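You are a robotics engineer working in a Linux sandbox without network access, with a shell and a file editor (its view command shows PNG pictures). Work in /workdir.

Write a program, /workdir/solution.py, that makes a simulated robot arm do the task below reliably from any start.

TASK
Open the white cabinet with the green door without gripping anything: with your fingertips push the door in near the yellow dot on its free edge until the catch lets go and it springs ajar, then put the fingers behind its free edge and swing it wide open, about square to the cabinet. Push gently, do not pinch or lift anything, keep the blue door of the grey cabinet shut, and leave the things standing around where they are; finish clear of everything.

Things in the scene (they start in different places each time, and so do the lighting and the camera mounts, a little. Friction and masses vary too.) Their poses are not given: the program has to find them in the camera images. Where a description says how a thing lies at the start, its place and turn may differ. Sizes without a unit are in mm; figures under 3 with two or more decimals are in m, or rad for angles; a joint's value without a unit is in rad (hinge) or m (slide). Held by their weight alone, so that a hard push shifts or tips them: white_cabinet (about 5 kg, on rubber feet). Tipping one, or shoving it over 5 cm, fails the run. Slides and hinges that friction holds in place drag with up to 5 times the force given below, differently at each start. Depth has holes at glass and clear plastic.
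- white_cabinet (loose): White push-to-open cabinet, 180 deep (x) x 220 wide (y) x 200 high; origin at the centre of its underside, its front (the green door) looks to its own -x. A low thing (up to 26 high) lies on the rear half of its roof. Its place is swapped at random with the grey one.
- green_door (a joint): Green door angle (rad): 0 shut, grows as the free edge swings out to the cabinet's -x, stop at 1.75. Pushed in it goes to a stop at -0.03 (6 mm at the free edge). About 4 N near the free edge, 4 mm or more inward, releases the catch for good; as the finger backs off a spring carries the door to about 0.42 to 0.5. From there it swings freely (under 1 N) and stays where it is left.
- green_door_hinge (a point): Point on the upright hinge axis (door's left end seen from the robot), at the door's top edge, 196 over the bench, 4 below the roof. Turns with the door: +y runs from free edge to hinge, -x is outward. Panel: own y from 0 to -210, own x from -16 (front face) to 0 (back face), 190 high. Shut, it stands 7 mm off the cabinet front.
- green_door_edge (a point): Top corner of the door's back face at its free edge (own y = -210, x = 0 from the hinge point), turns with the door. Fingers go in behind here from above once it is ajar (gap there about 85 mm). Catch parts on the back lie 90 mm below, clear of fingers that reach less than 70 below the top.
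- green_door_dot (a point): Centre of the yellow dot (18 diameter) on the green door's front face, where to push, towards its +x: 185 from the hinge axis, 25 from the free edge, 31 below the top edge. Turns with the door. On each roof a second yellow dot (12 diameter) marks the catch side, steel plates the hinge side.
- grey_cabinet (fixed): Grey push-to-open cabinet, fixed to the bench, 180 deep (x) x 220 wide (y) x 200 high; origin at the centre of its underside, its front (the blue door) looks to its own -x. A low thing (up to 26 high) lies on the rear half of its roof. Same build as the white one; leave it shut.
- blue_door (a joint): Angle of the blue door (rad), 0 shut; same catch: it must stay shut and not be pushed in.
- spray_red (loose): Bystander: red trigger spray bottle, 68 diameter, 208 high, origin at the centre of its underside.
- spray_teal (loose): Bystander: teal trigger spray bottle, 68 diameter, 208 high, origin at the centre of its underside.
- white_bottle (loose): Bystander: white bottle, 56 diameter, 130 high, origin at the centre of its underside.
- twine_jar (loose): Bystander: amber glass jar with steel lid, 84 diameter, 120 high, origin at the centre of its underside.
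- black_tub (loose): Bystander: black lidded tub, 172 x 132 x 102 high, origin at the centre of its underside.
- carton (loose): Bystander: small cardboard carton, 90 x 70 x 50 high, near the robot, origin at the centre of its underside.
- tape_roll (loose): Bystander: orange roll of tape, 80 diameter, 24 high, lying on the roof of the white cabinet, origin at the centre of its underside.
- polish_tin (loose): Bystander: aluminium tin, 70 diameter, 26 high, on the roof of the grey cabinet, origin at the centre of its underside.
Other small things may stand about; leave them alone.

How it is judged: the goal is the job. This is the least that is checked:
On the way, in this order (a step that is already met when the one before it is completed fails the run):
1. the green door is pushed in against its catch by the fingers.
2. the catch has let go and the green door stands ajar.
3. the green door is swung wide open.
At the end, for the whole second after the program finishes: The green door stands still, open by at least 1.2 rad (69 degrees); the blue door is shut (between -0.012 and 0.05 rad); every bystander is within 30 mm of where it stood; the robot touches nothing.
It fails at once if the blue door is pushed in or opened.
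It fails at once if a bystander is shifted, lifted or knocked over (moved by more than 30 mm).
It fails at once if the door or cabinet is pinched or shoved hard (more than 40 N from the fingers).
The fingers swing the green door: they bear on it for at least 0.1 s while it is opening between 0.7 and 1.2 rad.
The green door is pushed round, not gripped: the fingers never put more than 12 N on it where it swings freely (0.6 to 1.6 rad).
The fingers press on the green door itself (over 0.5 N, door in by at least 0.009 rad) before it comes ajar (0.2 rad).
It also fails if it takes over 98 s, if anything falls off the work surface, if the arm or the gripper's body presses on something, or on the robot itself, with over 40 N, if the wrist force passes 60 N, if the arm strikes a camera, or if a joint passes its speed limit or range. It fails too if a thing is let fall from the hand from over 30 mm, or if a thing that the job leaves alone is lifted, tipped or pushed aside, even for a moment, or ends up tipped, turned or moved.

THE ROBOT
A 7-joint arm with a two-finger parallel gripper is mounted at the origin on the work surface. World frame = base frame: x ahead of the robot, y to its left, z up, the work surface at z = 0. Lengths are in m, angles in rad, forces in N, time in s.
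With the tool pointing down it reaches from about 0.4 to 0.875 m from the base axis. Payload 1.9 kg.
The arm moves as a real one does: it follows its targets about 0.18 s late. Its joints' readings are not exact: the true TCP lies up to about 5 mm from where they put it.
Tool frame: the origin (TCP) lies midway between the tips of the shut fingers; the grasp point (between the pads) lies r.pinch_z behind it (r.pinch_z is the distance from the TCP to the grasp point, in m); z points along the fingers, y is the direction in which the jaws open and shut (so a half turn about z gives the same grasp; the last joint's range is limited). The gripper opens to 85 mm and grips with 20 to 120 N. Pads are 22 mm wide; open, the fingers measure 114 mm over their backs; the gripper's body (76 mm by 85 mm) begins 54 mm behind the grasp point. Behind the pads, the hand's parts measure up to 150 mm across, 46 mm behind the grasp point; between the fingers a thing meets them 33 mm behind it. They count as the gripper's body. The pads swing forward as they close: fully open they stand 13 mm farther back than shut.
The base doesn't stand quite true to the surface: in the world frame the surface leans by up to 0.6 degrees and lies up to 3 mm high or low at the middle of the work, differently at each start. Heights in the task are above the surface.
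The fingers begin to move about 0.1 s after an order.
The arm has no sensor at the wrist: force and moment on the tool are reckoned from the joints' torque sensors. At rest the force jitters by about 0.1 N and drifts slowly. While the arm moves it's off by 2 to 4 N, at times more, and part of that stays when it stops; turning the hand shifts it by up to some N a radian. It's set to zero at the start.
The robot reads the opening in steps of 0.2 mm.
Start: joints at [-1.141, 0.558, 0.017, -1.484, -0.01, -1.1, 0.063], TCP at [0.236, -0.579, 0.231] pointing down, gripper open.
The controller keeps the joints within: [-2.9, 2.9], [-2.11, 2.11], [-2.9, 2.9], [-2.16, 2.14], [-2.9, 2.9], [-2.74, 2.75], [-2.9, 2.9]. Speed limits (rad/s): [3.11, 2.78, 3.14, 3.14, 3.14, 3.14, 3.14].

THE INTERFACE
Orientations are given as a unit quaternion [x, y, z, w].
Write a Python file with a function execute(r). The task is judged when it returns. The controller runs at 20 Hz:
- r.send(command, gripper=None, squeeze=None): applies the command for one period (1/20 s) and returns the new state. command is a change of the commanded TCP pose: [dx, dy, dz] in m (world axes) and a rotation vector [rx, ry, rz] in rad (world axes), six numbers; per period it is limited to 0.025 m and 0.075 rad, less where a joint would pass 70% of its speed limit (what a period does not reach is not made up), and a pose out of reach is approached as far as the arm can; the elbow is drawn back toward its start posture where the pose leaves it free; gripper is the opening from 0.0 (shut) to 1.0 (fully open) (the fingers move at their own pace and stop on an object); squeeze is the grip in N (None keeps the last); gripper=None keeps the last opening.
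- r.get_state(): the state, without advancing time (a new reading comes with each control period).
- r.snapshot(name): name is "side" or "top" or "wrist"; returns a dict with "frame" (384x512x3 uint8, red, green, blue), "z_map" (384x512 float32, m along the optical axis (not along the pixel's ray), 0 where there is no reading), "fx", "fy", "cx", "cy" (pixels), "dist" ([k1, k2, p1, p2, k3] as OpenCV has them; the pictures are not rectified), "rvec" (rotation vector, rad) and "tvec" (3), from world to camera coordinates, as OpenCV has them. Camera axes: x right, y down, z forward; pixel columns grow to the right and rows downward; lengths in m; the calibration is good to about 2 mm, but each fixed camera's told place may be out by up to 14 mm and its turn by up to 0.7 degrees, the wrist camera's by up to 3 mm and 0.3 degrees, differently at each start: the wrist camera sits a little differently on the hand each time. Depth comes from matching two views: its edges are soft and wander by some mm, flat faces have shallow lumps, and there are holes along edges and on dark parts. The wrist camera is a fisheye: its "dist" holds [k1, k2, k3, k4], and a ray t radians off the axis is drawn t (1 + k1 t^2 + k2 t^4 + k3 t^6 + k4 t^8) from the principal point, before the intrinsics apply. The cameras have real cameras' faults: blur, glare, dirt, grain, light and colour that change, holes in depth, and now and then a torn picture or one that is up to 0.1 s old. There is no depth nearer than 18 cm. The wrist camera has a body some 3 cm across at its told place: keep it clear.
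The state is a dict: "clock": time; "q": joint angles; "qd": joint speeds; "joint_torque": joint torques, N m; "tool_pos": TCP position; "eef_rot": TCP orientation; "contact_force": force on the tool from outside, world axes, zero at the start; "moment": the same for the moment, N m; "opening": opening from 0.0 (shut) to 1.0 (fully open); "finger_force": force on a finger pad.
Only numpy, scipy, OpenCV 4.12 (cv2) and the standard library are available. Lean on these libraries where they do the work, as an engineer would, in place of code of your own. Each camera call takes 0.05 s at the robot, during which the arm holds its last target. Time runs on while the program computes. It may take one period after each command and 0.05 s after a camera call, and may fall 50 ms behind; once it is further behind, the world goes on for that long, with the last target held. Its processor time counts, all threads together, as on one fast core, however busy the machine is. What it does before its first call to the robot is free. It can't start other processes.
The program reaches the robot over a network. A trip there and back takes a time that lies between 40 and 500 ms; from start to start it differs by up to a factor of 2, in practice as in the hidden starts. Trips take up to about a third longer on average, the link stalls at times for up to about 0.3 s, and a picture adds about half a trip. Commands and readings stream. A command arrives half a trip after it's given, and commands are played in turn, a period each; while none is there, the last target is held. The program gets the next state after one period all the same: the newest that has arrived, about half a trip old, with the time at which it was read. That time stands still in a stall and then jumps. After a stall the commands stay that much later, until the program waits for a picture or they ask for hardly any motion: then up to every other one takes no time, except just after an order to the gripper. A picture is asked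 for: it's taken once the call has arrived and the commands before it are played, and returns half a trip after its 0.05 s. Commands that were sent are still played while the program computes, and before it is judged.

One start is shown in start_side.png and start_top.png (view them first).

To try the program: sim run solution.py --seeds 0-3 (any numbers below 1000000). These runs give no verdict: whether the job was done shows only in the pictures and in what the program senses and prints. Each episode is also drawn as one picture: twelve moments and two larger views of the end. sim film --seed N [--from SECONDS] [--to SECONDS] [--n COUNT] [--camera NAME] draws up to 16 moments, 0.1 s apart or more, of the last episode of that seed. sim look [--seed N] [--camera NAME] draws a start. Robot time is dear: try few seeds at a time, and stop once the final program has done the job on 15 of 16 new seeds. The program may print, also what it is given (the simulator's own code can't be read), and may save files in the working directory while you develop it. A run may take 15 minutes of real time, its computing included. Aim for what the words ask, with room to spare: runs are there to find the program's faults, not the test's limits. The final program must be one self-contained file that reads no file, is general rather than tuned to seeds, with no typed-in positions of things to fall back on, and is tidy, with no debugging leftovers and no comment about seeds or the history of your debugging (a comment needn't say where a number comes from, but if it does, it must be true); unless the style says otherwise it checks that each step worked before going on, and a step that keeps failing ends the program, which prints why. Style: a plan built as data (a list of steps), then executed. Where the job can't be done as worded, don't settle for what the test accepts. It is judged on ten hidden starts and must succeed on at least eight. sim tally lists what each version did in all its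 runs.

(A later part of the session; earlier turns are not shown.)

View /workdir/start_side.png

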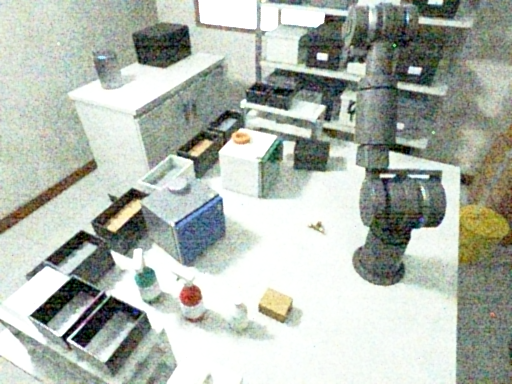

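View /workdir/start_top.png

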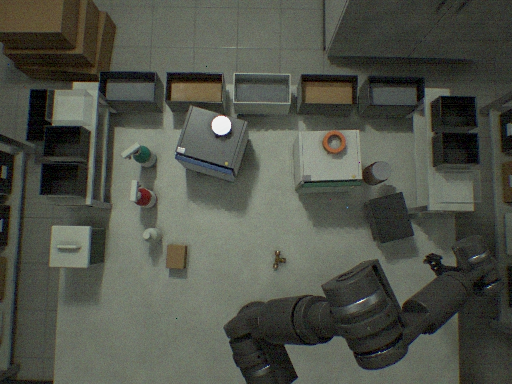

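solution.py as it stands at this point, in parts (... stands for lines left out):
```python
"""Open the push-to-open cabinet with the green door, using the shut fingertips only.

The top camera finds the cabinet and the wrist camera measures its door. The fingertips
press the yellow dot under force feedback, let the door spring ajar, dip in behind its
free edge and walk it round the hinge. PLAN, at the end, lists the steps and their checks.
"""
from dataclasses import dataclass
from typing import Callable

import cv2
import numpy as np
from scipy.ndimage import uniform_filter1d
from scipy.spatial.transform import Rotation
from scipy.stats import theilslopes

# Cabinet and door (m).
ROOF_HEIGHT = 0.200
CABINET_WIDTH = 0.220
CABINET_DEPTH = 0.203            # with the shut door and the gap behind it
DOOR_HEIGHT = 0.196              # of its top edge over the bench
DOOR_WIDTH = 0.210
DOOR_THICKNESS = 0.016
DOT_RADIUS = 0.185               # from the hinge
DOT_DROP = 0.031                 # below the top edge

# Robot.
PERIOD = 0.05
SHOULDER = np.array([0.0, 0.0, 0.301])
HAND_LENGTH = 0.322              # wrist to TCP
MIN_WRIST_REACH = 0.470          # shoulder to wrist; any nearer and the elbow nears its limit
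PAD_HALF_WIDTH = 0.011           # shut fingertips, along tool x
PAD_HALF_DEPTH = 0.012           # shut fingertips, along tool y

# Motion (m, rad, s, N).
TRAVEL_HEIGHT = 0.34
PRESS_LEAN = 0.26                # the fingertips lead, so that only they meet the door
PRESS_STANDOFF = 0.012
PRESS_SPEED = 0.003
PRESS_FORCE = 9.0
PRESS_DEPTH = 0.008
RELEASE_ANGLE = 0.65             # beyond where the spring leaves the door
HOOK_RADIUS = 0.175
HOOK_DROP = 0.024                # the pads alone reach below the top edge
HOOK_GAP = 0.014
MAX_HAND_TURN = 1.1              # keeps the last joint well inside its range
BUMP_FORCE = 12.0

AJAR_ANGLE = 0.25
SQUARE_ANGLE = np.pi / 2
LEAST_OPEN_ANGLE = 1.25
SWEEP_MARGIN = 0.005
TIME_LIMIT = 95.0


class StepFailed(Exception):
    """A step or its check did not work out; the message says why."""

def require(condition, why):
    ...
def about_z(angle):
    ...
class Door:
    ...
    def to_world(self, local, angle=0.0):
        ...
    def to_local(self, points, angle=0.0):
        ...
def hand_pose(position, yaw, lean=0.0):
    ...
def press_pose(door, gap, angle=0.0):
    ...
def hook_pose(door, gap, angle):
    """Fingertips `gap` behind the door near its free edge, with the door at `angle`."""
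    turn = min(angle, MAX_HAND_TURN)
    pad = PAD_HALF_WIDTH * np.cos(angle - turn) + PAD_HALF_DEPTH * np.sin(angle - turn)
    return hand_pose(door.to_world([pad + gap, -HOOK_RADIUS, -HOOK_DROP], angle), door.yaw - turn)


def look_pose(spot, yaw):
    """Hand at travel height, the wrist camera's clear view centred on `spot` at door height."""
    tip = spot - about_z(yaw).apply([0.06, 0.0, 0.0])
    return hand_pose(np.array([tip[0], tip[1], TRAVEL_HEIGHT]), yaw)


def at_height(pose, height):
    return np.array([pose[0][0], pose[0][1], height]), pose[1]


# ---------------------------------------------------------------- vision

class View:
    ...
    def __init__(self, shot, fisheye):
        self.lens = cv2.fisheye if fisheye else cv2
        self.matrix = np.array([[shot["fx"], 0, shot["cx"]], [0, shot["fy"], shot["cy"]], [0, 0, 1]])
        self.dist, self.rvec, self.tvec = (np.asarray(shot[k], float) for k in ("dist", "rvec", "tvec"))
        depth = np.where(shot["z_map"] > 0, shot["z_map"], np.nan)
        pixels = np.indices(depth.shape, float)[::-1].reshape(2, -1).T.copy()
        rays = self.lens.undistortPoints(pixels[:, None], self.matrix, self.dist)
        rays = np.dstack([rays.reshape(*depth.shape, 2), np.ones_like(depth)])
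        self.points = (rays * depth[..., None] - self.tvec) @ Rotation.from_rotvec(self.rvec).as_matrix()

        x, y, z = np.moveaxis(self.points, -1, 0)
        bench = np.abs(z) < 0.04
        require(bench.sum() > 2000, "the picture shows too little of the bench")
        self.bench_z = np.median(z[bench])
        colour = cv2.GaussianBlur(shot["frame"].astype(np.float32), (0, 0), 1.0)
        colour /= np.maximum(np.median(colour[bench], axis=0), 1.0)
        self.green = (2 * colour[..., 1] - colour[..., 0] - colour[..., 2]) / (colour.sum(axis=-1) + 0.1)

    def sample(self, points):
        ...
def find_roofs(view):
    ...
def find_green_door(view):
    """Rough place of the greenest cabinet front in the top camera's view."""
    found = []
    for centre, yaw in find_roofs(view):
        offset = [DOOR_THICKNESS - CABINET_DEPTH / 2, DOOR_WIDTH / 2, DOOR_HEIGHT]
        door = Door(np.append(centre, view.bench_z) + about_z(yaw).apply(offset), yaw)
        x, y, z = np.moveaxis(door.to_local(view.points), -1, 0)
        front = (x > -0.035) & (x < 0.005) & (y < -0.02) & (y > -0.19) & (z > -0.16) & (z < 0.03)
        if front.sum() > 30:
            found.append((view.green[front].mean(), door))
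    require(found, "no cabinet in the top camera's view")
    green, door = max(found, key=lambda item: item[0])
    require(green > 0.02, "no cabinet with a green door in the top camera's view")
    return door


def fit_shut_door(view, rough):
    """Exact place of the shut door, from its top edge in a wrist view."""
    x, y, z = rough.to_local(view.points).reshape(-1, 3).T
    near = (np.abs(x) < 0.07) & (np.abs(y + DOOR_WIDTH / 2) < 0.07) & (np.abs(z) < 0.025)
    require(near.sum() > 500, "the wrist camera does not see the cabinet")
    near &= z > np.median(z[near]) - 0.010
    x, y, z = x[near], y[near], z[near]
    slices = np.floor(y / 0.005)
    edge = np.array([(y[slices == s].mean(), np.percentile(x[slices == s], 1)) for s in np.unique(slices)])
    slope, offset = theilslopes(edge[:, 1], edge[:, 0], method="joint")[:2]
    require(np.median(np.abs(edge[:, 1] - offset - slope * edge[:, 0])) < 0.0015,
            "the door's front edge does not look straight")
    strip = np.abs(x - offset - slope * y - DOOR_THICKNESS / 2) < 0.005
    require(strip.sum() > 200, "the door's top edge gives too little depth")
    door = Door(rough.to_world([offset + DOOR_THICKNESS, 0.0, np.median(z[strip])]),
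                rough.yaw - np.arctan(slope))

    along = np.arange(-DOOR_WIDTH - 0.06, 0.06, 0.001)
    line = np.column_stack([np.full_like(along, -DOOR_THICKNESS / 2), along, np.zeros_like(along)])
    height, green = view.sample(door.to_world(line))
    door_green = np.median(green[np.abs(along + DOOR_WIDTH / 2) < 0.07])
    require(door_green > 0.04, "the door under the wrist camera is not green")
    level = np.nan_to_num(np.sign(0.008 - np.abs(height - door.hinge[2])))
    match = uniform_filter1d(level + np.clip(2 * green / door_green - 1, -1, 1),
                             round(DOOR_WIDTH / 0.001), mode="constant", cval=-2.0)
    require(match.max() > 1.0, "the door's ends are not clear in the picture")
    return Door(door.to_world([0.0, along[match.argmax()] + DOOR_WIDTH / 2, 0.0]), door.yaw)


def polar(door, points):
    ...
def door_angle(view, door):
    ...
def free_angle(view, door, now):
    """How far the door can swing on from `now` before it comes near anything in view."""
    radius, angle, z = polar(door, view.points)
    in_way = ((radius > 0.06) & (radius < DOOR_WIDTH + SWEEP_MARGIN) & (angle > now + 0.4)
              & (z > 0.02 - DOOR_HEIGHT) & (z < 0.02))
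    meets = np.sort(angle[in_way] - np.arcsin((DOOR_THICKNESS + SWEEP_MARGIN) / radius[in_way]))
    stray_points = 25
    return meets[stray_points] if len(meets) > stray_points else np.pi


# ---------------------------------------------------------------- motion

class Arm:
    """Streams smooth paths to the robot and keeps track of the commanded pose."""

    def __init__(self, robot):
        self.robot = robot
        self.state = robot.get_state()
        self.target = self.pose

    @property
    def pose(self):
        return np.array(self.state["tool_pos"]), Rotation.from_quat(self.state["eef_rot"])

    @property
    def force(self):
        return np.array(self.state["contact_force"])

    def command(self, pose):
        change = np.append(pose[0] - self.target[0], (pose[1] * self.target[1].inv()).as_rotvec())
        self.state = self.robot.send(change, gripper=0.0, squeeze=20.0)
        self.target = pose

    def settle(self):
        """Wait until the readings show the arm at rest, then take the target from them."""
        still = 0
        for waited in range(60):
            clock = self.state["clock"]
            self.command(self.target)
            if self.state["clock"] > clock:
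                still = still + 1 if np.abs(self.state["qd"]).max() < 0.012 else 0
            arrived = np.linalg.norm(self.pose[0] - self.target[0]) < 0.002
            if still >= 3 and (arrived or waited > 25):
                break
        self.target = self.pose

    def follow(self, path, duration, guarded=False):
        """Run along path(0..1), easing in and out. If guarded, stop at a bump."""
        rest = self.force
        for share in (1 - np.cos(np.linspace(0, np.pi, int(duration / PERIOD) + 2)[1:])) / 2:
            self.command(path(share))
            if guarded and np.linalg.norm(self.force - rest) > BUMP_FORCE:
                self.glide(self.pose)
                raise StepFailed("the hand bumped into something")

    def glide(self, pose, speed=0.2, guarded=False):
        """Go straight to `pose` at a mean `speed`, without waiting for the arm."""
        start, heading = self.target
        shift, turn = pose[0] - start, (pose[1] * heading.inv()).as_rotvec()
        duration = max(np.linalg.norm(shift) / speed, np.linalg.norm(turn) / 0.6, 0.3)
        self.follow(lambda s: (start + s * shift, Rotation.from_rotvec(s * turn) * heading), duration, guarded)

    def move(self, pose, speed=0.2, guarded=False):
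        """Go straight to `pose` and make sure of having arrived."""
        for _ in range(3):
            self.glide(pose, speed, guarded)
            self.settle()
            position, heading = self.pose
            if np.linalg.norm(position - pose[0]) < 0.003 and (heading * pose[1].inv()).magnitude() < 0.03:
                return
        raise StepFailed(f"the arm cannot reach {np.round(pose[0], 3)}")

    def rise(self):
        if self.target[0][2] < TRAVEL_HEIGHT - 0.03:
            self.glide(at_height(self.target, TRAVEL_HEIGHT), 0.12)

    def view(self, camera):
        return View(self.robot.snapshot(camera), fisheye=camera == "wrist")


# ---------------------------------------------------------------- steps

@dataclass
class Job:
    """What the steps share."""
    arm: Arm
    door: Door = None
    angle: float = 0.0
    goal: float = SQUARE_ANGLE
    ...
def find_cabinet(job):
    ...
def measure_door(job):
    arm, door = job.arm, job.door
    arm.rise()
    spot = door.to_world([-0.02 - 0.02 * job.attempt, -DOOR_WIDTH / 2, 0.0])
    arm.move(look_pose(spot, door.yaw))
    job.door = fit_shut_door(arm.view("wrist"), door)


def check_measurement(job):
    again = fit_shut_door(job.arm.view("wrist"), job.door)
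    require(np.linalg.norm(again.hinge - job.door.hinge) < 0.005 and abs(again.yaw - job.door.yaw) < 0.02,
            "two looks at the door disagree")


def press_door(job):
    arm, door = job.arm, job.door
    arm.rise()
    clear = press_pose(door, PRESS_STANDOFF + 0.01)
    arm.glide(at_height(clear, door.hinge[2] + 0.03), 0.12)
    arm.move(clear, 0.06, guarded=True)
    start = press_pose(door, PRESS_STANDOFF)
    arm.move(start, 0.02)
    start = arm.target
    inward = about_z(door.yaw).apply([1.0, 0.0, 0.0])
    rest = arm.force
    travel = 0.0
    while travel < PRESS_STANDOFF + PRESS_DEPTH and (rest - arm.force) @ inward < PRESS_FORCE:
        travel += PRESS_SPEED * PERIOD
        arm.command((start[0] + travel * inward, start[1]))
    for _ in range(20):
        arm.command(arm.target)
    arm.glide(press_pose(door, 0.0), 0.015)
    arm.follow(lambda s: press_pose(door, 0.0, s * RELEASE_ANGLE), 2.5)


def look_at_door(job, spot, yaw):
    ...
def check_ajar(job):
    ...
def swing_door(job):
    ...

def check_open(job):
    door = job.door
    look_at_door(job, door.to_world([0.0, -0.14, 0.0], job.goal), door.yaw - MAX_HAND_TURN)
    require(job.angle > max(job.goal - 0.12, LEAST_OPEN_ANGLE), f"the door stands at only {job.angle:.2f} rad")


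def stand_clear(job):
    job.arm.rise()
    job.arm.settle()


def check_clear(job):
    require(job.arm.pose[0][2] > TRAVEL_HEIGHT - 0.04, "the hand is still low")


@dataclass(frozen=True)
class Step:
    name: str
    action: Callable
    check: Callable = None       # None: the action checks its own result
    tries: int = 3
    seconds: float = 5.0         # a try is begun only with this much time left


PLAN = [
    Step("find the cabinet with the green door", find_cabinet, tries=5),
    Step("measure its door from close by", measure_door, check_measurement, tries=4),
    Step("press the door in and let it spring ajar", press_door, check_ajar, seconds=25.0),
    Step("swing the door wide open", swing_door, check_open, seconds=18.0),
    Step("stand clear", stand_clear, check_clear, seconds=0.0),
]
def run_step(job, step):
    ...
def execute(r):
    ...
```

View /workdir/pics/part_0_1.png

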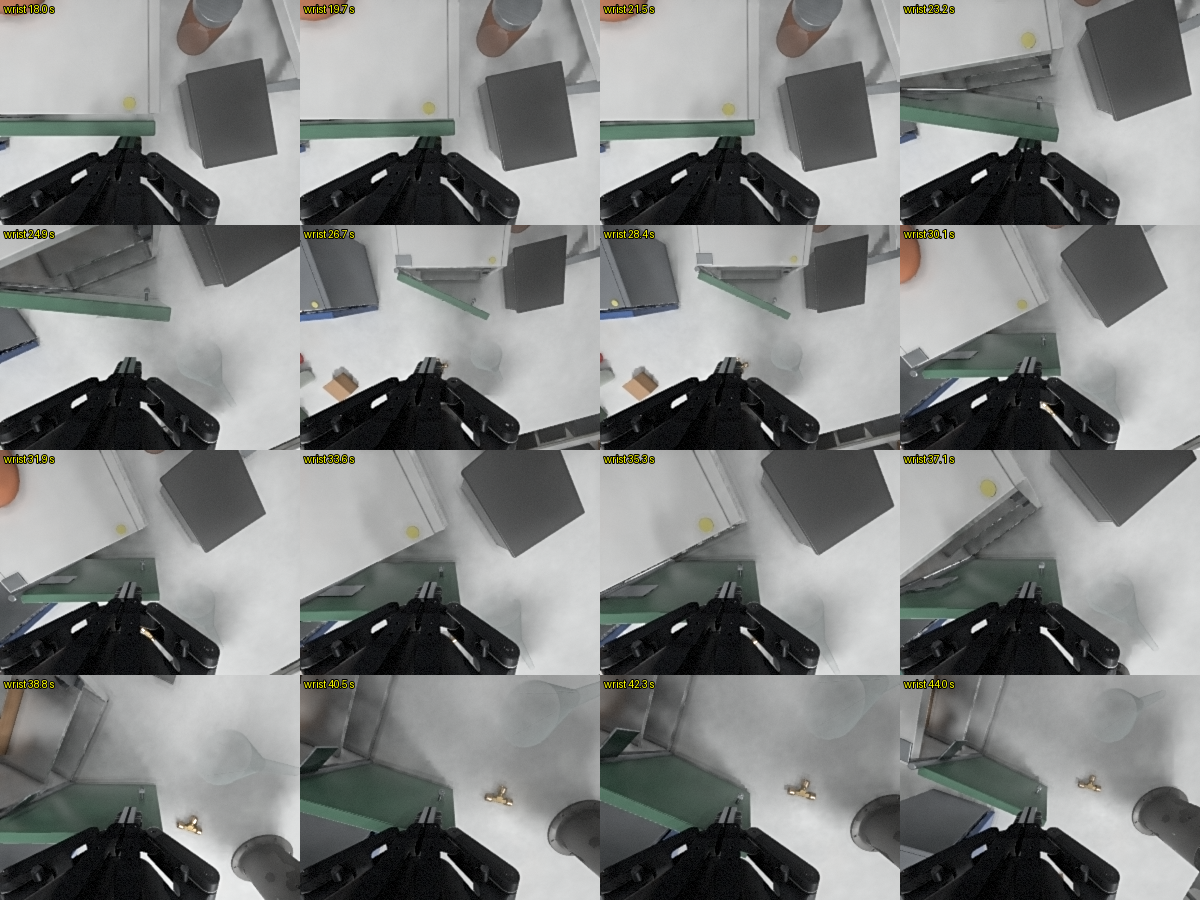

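```bash
cd /workdir; python3 - <<'E'
s=open('solution.py').read()
def rep(a,b):
    global s
    assert s.count(a)==1,a
    s=s.replace(a,b)
def between(a,b,new):
    global s
    i=s.index(a); j=s.index(b,i); s=s[:i]+new+s[j:]
between("PRESS_SPEED = ","RELEASE_ANGLE =",'''PRESS_SPEED = 0.0025
PRESS_STROKE = 0.0057            # from first touch: past the catch's release, about to the stop
PRESS_SEARCH = 0.013             # farthest the fingers go beyond where the door was seen
PRESS_LEAD = 0.003               # the target stays this near the last reading, however late that is
TOUCH_FORCE = 2.0
PRESS_FORCE = 7.5                # more than the catch needs: the door is at its stop
''')
rep("AJAR_ANGLE = 0.25\n","SHUT_ANGLE = 0.04\nAJAR_ANGLE = 0.25                # leaves room for the fingers behind the door\n")
between("def look_pose","def at_height",'''def look_pose(door, out, along):
    """Hand at travel height, the wrist camera's clear view centred on a spot `out` in front
    of the shut door and `along` it from the hinge."""
    tip = door.to_world([-out - CAMERA_AHEAD, -along, 0.0])
    return hand_pose(np.array([tip[0], tip[1], TRAVEL_HEIGHT]), door.yaw)


''')
rep("\n# Motion (m","CAMERA_AHEAD = 0.06              # TCP to the middle of the wrist camera's clear view\n\n# Motion (m")
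rep('''        x, y, z = np.moveaxis(self.points, -1, 0)
        bench = np.abs(z) < 0.04''','''        z = self.points[..., 2]
        bench = np.abs(z) < 0.04''')
between("    in_way = ((radius","    meets =",'''    swept = (radius > 0.06) & (radius < DOOR_WIDTH + SWEEP_MARGIN) & (angle > now + 0.4) & (angle < 2.0)
    require(swept.sum() > 500, "the wrist camera does not see the bench in front of the door")
    in_way = swept & (z > np.percentile(z[swept], 30) + 0.012) & (z < 0.02)
''')
between("    def follow(","    def glide(",'''    def follow(self, path, duration, guarded=False):
        """Run along path(0..1), easing in and out. If guarded, back off from a bump; it is told
        from the force reading's drift by comparing with the last second or so."""
        forces, poses = deque([self.force], 25), deque([self.target], 25)
        for share in (1 - np.cos(np.linspace(0, np.pi, int(duration / PERIOD) + 2)[1:])) / 2:
            self.command(path(share))
            if guarded and np.linalg.norm(self.force - np.median(forces, axis=0)) > BUMP_FORCE:
                self.glide(poses[0], 0.08)
                raise StepFailed("the hand bumped into something")
            forces.append(self.force)
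            poses.append(self.target)

    def press(self, direction, reach, stroke):
        """Creep along `direction` for at most `reach`, and `stroke` on from the first touch."""
        start, heading = self.target
        recent, free = deque(maxlen=3), deque([-self.force @ direction], 40)
        travel, touch = 0.0, None
        for _ in range(int(2 * reach / PRESS_SPEED / PERIOD)):
            reached = (self.pose[0] - start) @ direction
            recent.append(-self.force @ direction)
            push = np.median(recent) - np.median(free)
            if push < TOUCH_FORCE / 2:
                touch = None
            elif touch is None and push > TOUCH_FORCE:
                touch = reached
            if touch is None or reached < PRESS_LEAD:
                free.append(recent[-1])
            end = reach if touch is None else min(reach, touch + stroke)
            if push > PRESS_FORCE or travel >= end:
                break
            travel = min(travel + PRESS_SPEED * PERIOD, reached + PRESS_LEAD)
            self.command((start + travel * direction, heading))
        for _ in range(8):
            self.command(self.target)

''')
rep("from dataclasses import","from collections import deque\nfrom dataclasses import")
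rep("    angle: float = 0.0\n    goal","    angle: float = 0.0           # None: the door has been touched since it was last seen\n    goal")
rep('''    spot = door.to_world([-0.02 - 0.02 * job.attempt, -DOOR_WIDTH / 2, 0.0])
    arm.move(look_pose(spot, door.yaw))
''','''    arm.move(look_pose(door, 0.02 + 0.015 * job.attempt, DOOR_WIDTH / 2))
''')
between("def press_door","def stand_clear",'''def see_door(job):
    """If the door's angle is not known, lift the hand clear and look down on the door's sweep."""
    arm, door = job.arm, job.door
    if job.angle is not None:
        return
    arm.rise()
    for out, along in ((0.07, 0.08), (0.07, 0.08), (0.09, 0.04), (0.08, 0.12)):
        arm.move(look_pose(door, out, along))
        try:
            view = arm.view("wrist")
            angle = door_angle(view, door)
            if angle < LEAST_OPEN_ANGLE:
                job.goal = min(SQUARE_ANGLE, free_angle(view, door, angle))
            job.angle = angle
            return
        except StepFailed as why:
            print(f"looking at the door: {why}")
    raise StepFailed("the door's angle cannot be seen")


def press_door(job):
    arm, door = job.arm, job.door
    see_door(job)
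    if job.angle > SHUT_ANGLE:
        return
    job.angle = None
    ready = press_pose(door, PRESS_STANDOFF)
    arm.glide(at_height(ready, door.hinge[2] + 0.03), 0.1)
    arm.move(ready, 0.05, guarded=True)
    arm.press(about_z(door.yaw).apply([1.0, 0.0, 0.0]), PRESS_STANDOFF + PRESS_SEARCH,
              PRESS_STROKE + 0.002 * job.attempt)
    arm.glide(press_pose(door, 0.0), 0.015)
    arm.follow(lambda s: press_pose(door, 0.0, s * RELEASE_ANGLE), 2.5)


def check_ajar(job):
    see_door(job)
    require(job.angle > AJAR_ANGLE, f"the door did not spring ajar (it stands at {job.angle:.2f} rad)")


def swing_door(job):
    arm, door = job.arm, job.door
    see_door(job)
    start, goal = job.angle, job.goal
    if start > goal - OPEN_TOLERANCE:
        return
    job.angle = None
    require(goal > LEAST_OPEN_ANGLE, f"something stands in the door's way at {goal:.2f} rad")
    behind = hook_pose(door, HOOK_GAP, start)
    arm.move(at_height(behind, door.hinge[2] + 0.025), 0.1)
    arm.move(behind, 0.04, guarded=True)
    arm.glide(hook_pose(door, 0.0, start), 0.015, guarded=True)
    arm.follow(lambda s: hook_pose(door, 0.0, start + s * (goal - start)),
               1.0 + 4.5 * (goal - start), guarded=True)
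    arm.move(hook_pose(door, HOOK_GAP, goal), 0.02)


def check_open(job):
    see_door(job)
    require(job.angle > max(job.goal - OPEN_TOLERANCE, LEAST_OPEN_ANGLE),
            f"the door stands at only {job.angle:.2f} rad")


''')
rep("SWEEP_MARGIN = ","OPEN_TOLERANCE = 0.12\nSWEEP_MARGIN = ")
rep("check_open, seconds=18.0","check_open, seconds=23.0")
open('solution.py','w').write(s)
w=open('dev/wrap.txt').read().replace("round(job.angle,3)","job.angle and round(job.angle,3)")
open('dev/wrap.txt','w').write(w)
E
cat > dev/t2.py <<'E'
import sys,glob,pickle,time; sys.path.insert(0,'.')
from solution import *
import solution
ims=[]
for f in (sys.argv[1:] or sorted(glob.glob('dev/r_*'))):
    d=pickle.load(open(f,'rb')); D=Door(d['hinge'],d['yaw']); sh=d['shots']
    v=View(sh[0],False); gs=[]
    for centre,yaw in find_roofs(v):
        door=Door(np.append(centre,v.bench_z)+about_z(yaw).apply([-.0855,.105,.196]),yaw)
        x,y,z=np.moveaxis(door.to_local(v.points),-1,0)
        front=(x>-0.035)&(x<0.005)&(y<-0.02)&(y>-0.19)&(z>-0.16)&(z<0.03); gs.append((round(float(v.green[front].mean()),3),int(front.sum())))
    r=find_green_door(v); v=View(sh[1],True)
    g=np.median(v.sample(D.to_world(np.c_[np.full(100,-.008),np.linspace(-.18,-.03,100),np.zeros(100)]))[1])
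    v=View(sh[-2],True); a=door_angle(v,D); rad,an,z=polar(D,v.points); k=(an>a+.4)&(an<1.65)&(z>-.18)&(z<.02)&(rad>.06)
    print(f[-10:],gs,'coarse err',(r.hinge-D.hinge).round(3),round(r.yaw-D.yaw,3),'wgreen %.3f'%g,'free %.2f'%free_angle(v,D,a),'nearest',np.sort(rad[k])[25:26].round(3))
    ims.append(np.hstack([cv2.resize(c['frame'][...,::-1],(320,240)) for c in (sh[1],sh[-2],sh[-1])]))
if len(ims)%2: ims.append(ims[0]*0)
cv2.imwrite('m1.png',np.vstack([np.hstack(ims[i:i+2]) for i in range(0,len(ims),2)]))
E
python3 dev/t2.py; for s in 115 134 131 120; do cat solution.py dev/wrap.txt > dev/logged.py; [ $s = 115 ] && mv dev/r_*.pkl dev/old; sim run dev/logged.py --seeds $s; done; python3 dev/plot.py; python3 dev/t2.py
```

View /workdir/m.png

View /workdir/m1.png

```text
930795.pkl [(0.083, 512), (-0.052, 416)] coarse err [-0.011  0.023 -0.003] -0.012 wgreen 0.168 free 3.14 nearest [0.325]
936835.pkl [(0.042, 487), (-0.051, 399)] coarse err [ 0.008 -0.006  0.001] -0.003 wgreen 0.150 free 3.14 nearest [0.224]
seed 115: ran (44.84 s, 0.13 s of it while the program computed)
  peaks (forces smoothed over 0.04 s; joint_speed as a share of its limit): {'wrist_N': 5.45, 'joint_speed': 0.28}
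  printed:
       find the cab 0.0 (array([ 0.4949, -0.1737,  0.1895]), np.float64(0.07)) 0.0 1.571
       measure its  6.5 (array([ 0.5036, -0.1781,  0.197 ]), np.float64(0.1)) 0.0 1.571
       press the do 22.8 (array([ 0.5036, -0.1781,  0.197 ]), np.float64(0.1)) 0.436 1.571
       swing the do 42.5 (array([ 0.5036, -0.1781,  0.197 ]), np.float64(0.1)) 1.544 1.571
       stand clear 43.2 (array([ 0.5036, -0.1781,  0.197 ]), np.float64(0.1)) 1.544 1.571
    Done: the green door stands open at 1.54 rad (aim 1.57).
    qmin [-1.15  0.16 -0.24 -2.03 -0.05 -1.34 -0.96] qmax [-0.31  0.56  0.23 -1.32  0.24 -0.7   0.44]
seed 115 drawn, picture: /workdir/pics/film_7_115.png
1 run
seed 134: ran (45.25 s, 0.16 s of it while the program computed)
  peaks (forces smoothed over 0.04 s; joint_speed as a share of its limit): {'wrist_N': 7.4, 'joint_speed': 0.29}
  printed:
       find the cab 0.0 (array([ 0.5427, -0.0049,  0.1831]), np.float64(0.489)) 0.0 1.571
       measure its  7.2 (array([0.5524, 0.0195, 0.1942]), np.float64(0.467)) 0.0 1.571
       press the do 23.9 (array([0.5524, 0.0195, 0.1942]), np.float64(0.467)) 0.436 1.571
       swing the do 43.1 (array([0.5524, 0.0195, 0.1942]), np.float64(0.467)) 1.55 1.571
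       stand clear 43.7 (array([0.5524, 0.0195, 0.1942]), np.float64(0.467)) 1.55 1.571
    Done: the green door stands open at 1.55 rad (aim 1.57).
    qmin [-1.15  0.16 -0.23 -2.03 -0.08 -1.34 -0.92] qmax [ 0.06  0.59  0.32 -1.32  0.22 -0.7   0.47]
seed 134 drawn, picture: /workdir/pics/film_8_134.png
1 run
seed 131: ran (54.21 s, 0.15 s of it while the program computed)
  peaks (forces smoothed over 0.04 s; joint_speed as a share of its limit): {'wrist_N': 9.41, 'joint_speed': 0.3}
  printed:
       find the cab 0.0 (array([0.5986, 0.3238, 0.1885]), np.float64(-0.314)) 0.0 1.571
       measure its  8.9 (array([0.6161, 0.3349, 0.1982]), np.float64(-0.344)) 0.0 1.571
       press the do 28.6 (array([0.6161, 0.3349, 0.1982]), np.float64(-0.344)) 0.307 1.571
       swing the do 51.5 (array([0.6161, 0.3349, 0.1982]), np.float64(-0.344)) 1.556 1.571
       stand clear 52.5 (array([0.6161, 0.3349, 0.1982]), np.float64(-0.344)) 1.556 1.571
    Done: the green door stands open at 1.56 rad (aim 1.57).
    qmin [-1.15  0.01 -0.25 -1.96 -0.22 -1.34  0.06] qmax [ 0.82  0.57  0.38 -1.32  0.11 -0.56  2.19]
seed 131 drawn, picture: /workdir/pics/film_9_131.png
1 run
seed 120: ran (51.33 s, 0.14 s of it while the program computed)
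  peaks (forces smoothed over 0.04 s; joint_speed as a share of its limit): {'wrist_N': 8.27, 'joint_speed': 0.31}
  printed:
       find the cab 0.0 (array([0.6224, 0.1634, 0.1909]), np.float64(-0.14)) 0.0 1.571
       measure its  8.1 (array([0.6278, 0.1848, 0.1943]), np.float64(-0.125)) 0.0 1.571
       press the do 27.6 (array([0.6278, 0.1848, 0.1943]), np.float64(-0.125)) 0.436 1.571
       swing the do 48.9 (array([0.6278, 0.1848, 0.1943]), np.float64(-0.125)) 1.567 1.571
       stand clear 49.7 (array([0.6278, 0.1848, 0.1943]), np.float64(-0.125)) 1.567 1.571
    Done: the green door stands open at 1.57 rad (aim 1.57).
    qmin [-1.15  0.12 -0.2  -1.95 -0.08 -1.34  0.06] qmax [ 0.58  0.56  0.31 -1.32  0.12 -0.49  1.64]
seed 120 drawn, picture: /workdir/pics/film_10_120.png
1 run
138942.pkl [(0.057, 254), (-0.027, 372)] coarse err [-0.009  0.004 -0.007] -0.031 wgreen 0.143 free 3.14 nearest []
203419.pkl [(0.058, 306), (-0.039, 465)] coarse err [-0.01  -0.024 -0.011] 0.022 wgreen 0.177 free 3.14 nearest [0.443]
278616.pkl [(0.075, 337), (-0.054, 331)] coarse err [-0.017 -0.011 -0.01 ] 0.03 wgreen 0.176 free 1.77 nearest [0.244]
347986.pkl [(-0.037, 486), (0.069, 459)] coarse err [-0.005 -0.021 -0.003] -0.015 wgreen 0.164 free 3.14 nearest []
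```

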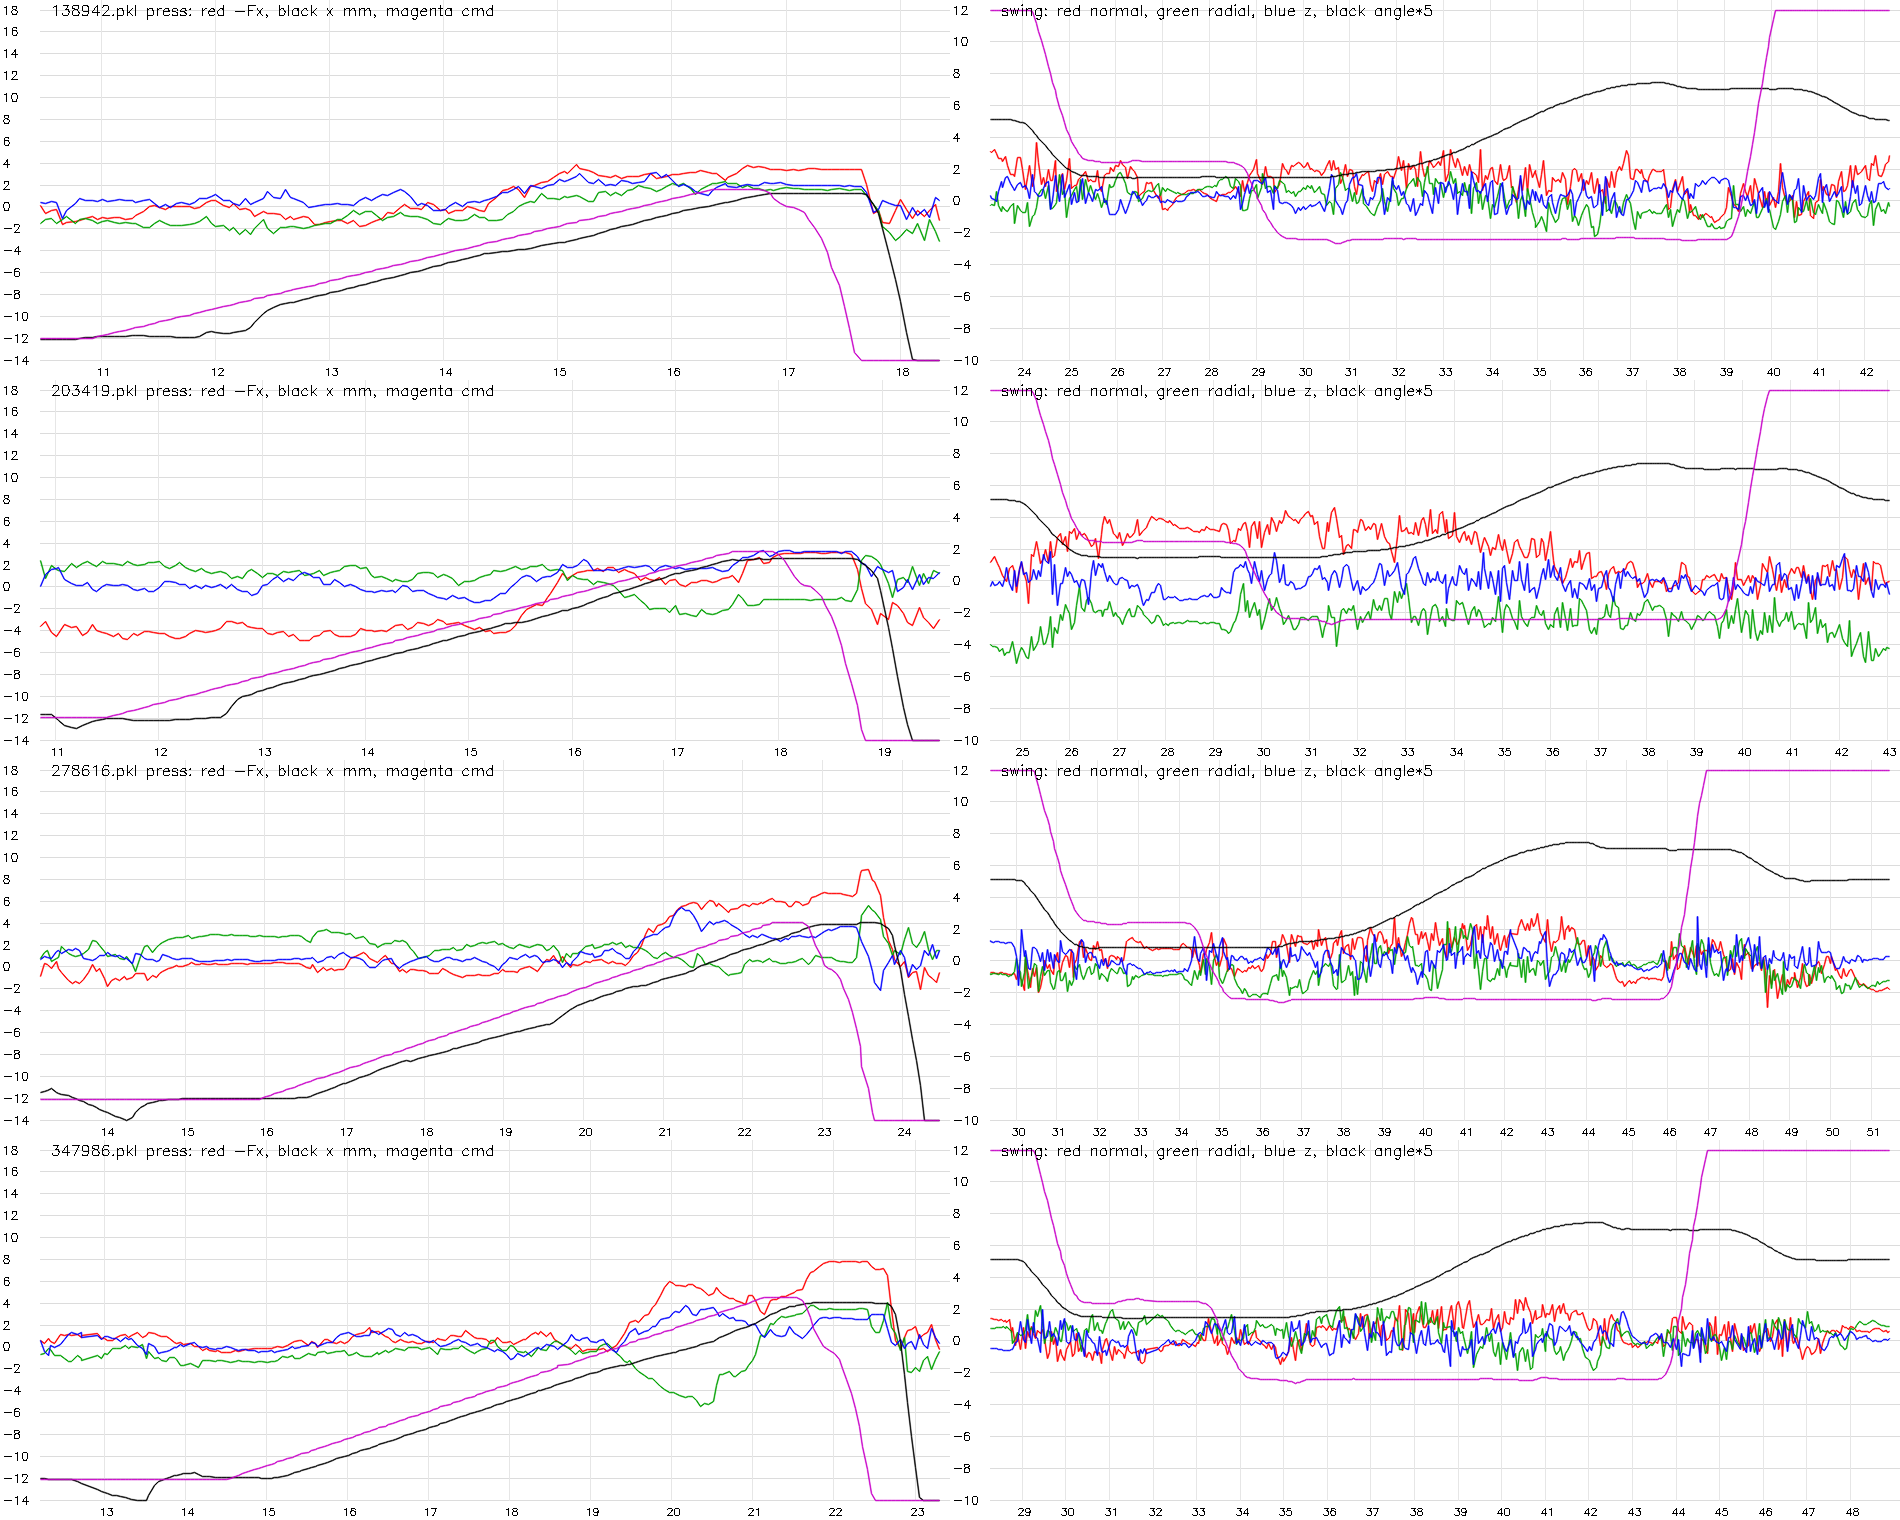

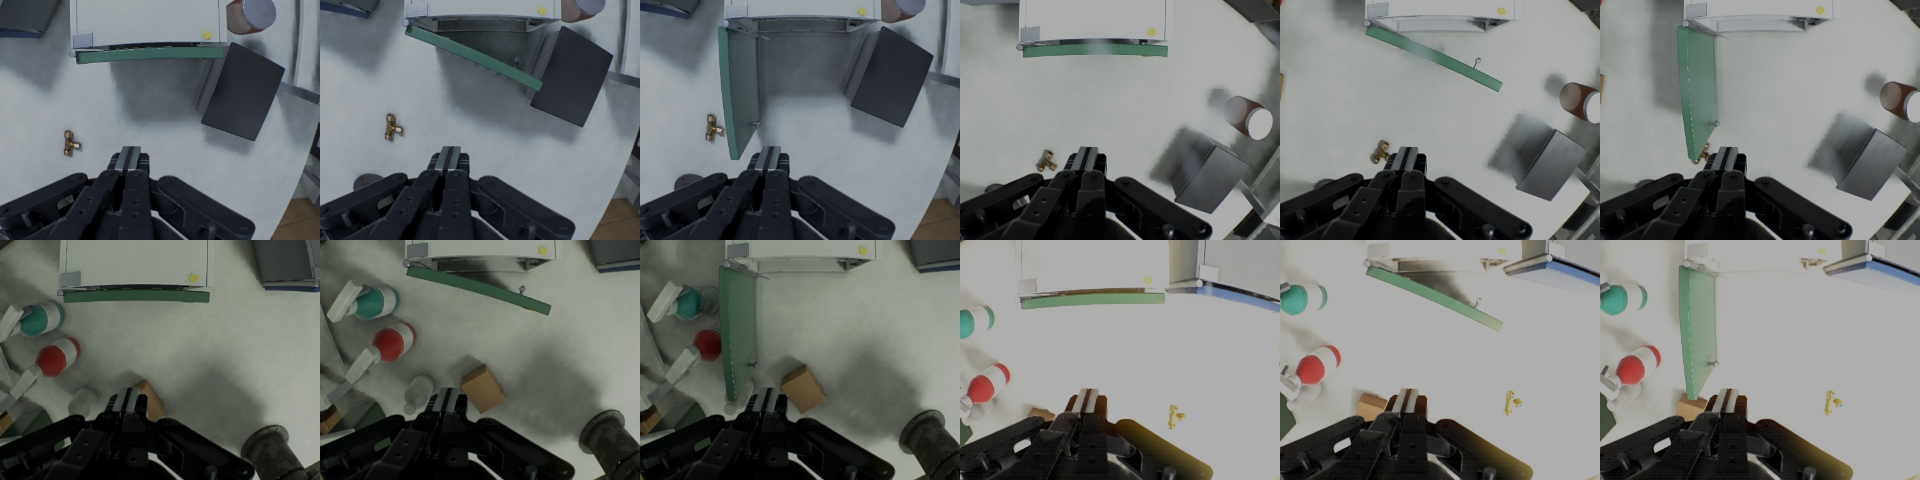

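```bash
cd /workdir; sim film --seed 131 --from 22.5 --to 37.5 --n 16 --camera wrist
```

View /workdir/pics/film_7_115.png

```text
picture: /workdir/pics/part_1_131.png
```

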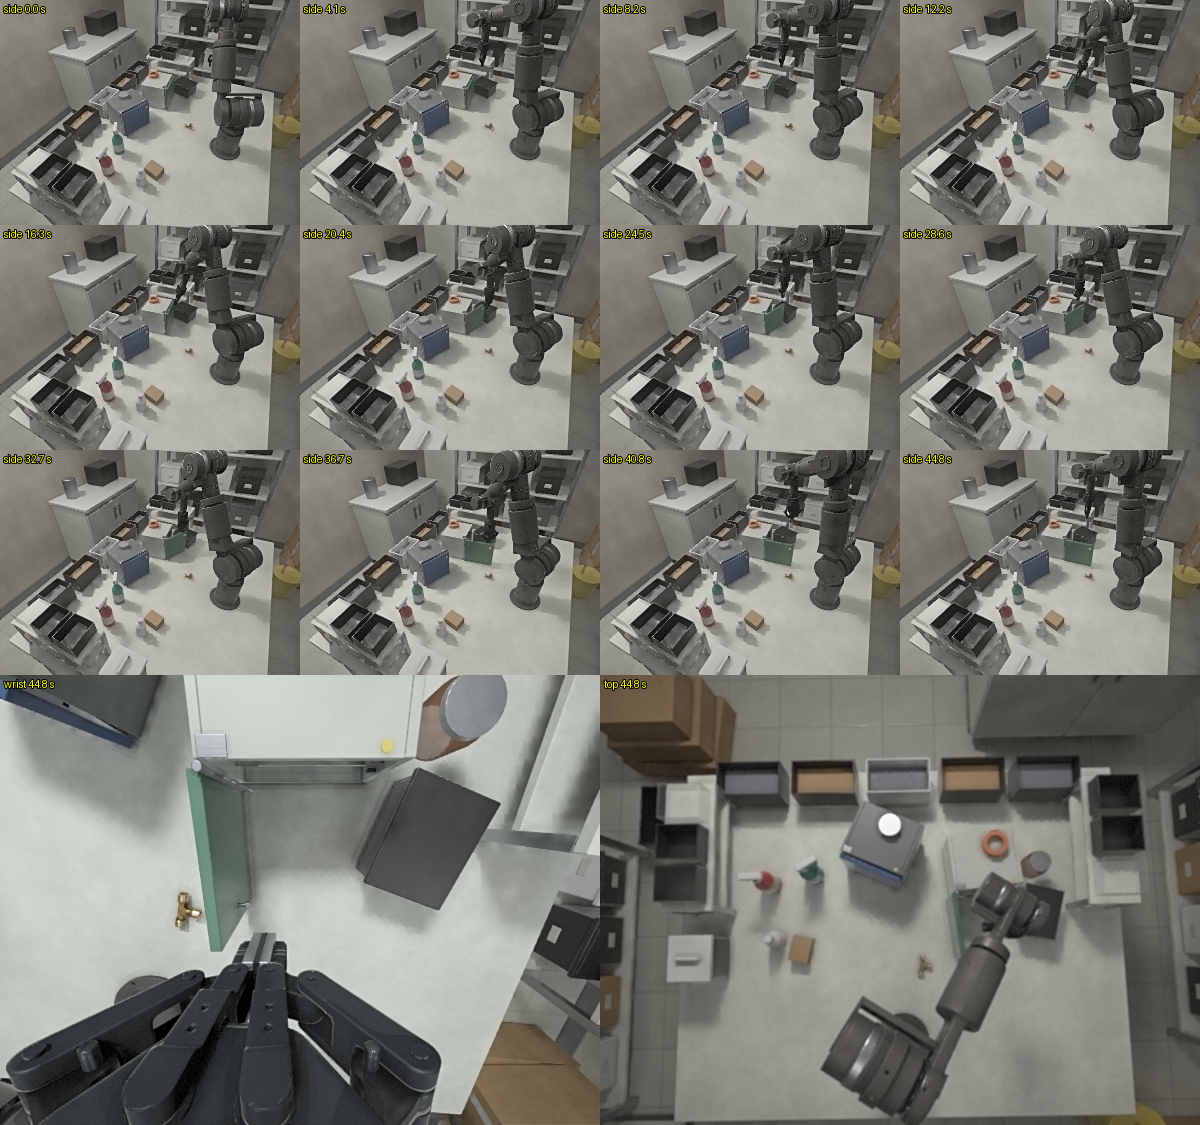

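View /workdir/pics/part_1_131.png

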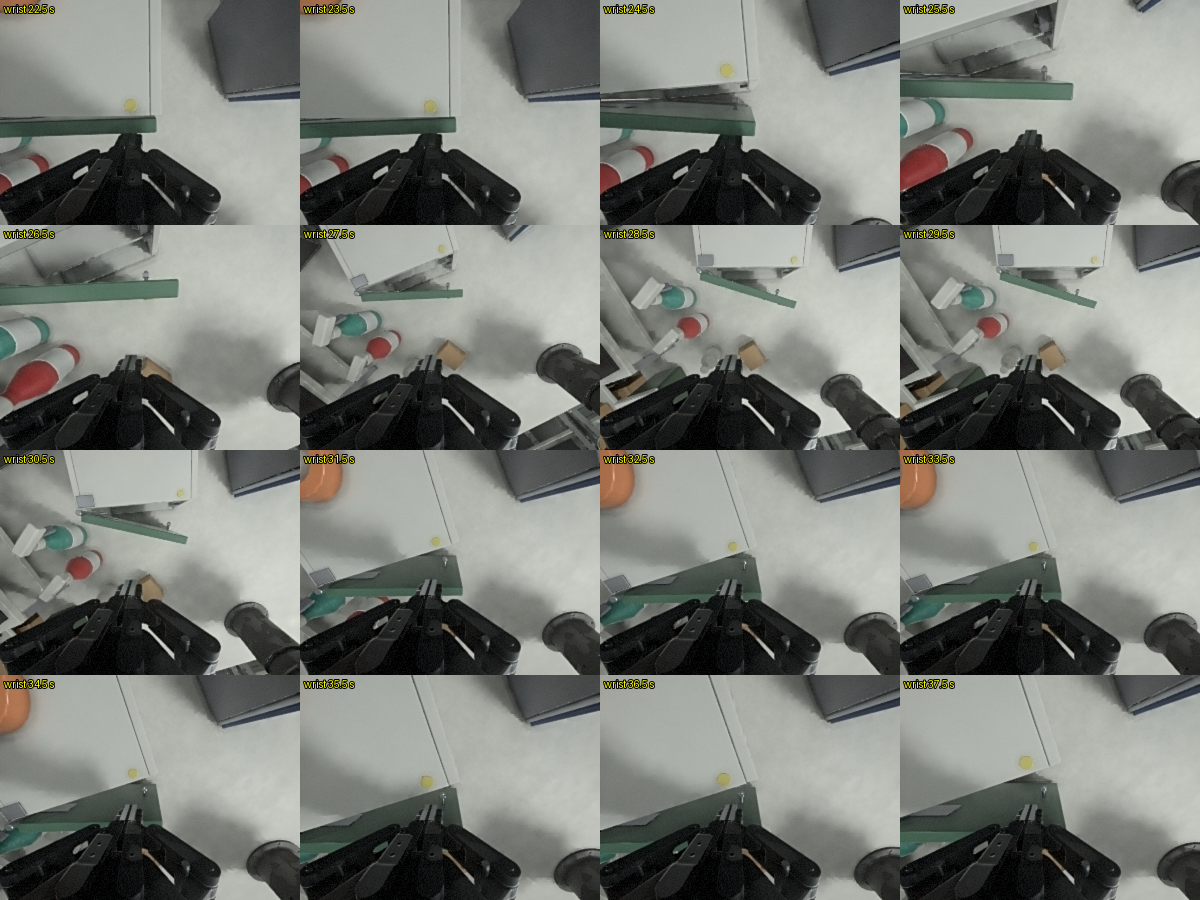

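```bash
cd /workdir; python3 - <<'E'
s=open('solution.py').read()
def rep(a,b):
    global s
    assert s.count(a)==1,a
    s=s.replace(a,b)
def between(a,b,new):
    global s
    i=s.index(a); j=s.index(b,i); s=s[:i]+new+s[j:]
rep("PRESS_STANDOFF = 0.012\n","PRESS_STANDOFF = 0.014\nPRESS_RUN_IN = 0.003             # free travel in which the force reading takes on its offset\n")
rep("PRESS_LEAD = 0.003  ","PRESS_LEAD = 0.0045 ")
rep("PRESS_FORCE = 7.5                # more than the catch needs: the door is at its stop","PRESS_FORCE = 10.0               # more than the catch and a stiff hinge need")
rep("RELEASE_ANGLE = 0.65             # beyond","RELEASE_ANGLE = 0.6              # beyond")
rep("AJAR_ANGLE = 0.25 ","AJAR_ANGLE = 0.18 ")
rep("DOOR_THICKNESS = 0.016\n","DOOR_THICKNESS = 0.016\nDOOR_GAP = 0.007                 # between the shut door and the cabinet\n")
between("    def press(","    def glide(",'''    def press(self, direction, reach, stroke, force_limit):
        """Creep along `direction` for at most `reach`, and `stroke` on from the first touch."""
        start, heading = self.target
        recent, free = deque(maxlen=3), deque([-self.force @ direction], 40)
        travel, touch = 0.0, None
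        for _ in range(int(1.5 * reach / PRESS_SPEED / PERIOD)):
            reached = (self.pose[0] - start) @ direction
            recent.append(-self.force @ direction)
            push = np.median(recent) - np.median(free)
            if push < TOUCH_FORCE / 2 or reached < PRESS_RUN_IN:
                touch = None
            elif touch is None and push > TOUCH_FORCE:
                touch = reached
            if touch is None and reached > PRESS_RUN_IN / 4:
                free.append(recent[-1])
            end = reach if touch is None else min(reach, touch + stroke)
            if push > force_limit or travel >= end:
                break
            travel = min(travel + PRESS_SPEED * PERIOD, reached + PRESS_LEAD)
            self.command((start + travel * direction, heading))
        for _ in range(8):
            self.command(self.target)

''')
rep('''              PRESS_STROKE + 0.002 * job.attempt)
    arm.glide(press_pose(door, 0.0), 0.015)
    arm.follow(lambda s: press_pose(door, 0.0, s * RELEASE_ANGLE), 2.5)''','''              PRESS_STROKE + 0.0015 * job.attempt, PRESS_FORCE + 2.0 * job.attempt)
    arm.glide(ready, 0.03)
    arm.follow(lambda s: press_pose(door, PRESS_STANDOFF, s * RELEASE_ANGLE), 2.0)''')
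between("    start, goal = job.angle","    arm.move(at_height(behind",'''    start, goal, job.angle = job.angle, job.goal, None
    require(goal > LEAST_OPEN_ANGLE, f"something stands in the door's way at {goal:.2f} rad")
    if start > goal - OPEN_TOLERANCE / 2:
        return
    room = (HOOK_RADIUS - PAD_HALF_DEPTH) * np.sin(start) + DOOR_GAP - 2 * PAD_HALF_WIDTH
    require(room > 0.01, "there is no room for the fingers behind the door")
    behind = hook_pose(door, min(HOOK_GAP, room / 2), start)
''')
rep("require(green > 0.02,","require(green > 0.005,")
rep('''    height, green = view.sample''','''    height, green = view.sample''')
open('solution.py','w').write(s)
E
sim run solution.py --seeds 2000-2003
```

```text
seed 2000: ran (48.28 s, 0.15 s of it while the program computed)
  peaks (forces smoothed over 0.04 s; joint_speed as a share of its limit): {'wrist_N': 7.82, 'joint_speed': 0.3}
  printed:
    Done: the green door stands open at 1.54 rad (aim 1.57).
seed 2001: ran (47.16 s, 0.16 s of it while the program computed)
  peaks (forces smoothed over 0.04 s; joint_speed as a share of its limit): {'wrist_N': 6.71, 'joint_speed': 0.27}
  printed:
    Done: the green door stands open at 1.55 rad (aim 1.57).
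seed 2002: ran (46.48 s, 0.13 s of it while the program computed)
  peaks (forces smoothed over 0.04 s; joint_speed as a share of its limit): {'wrist_N': 5.73, 'joint_speed': 0.3}
  printed:
    Done: the green door stands open at 1.55 rad (aim 1.57).
seed 2003: ran (49.48 s, 0.12 s of it while the program computed)
  peaks (forces smoothed over 0.04 s; joint_speed as a share of its limit): {'wrist_N': 6.98, 'joint_speed': 0.3}
  printed:
    Done: the green door stands open at 1.56 rad (aim 1.57).
seed 2000 drawn, picture: /workdir/pics/film_14_2000.png
seed 2001 drawn, picture: /workdir/pics/film_14_2001.png
seed 2002 drawn, picture: /workdir/pics/film_14_2002.png
seed 2003 drawn, picture: /workdir/pics/film_14_2003.png
4 run
```

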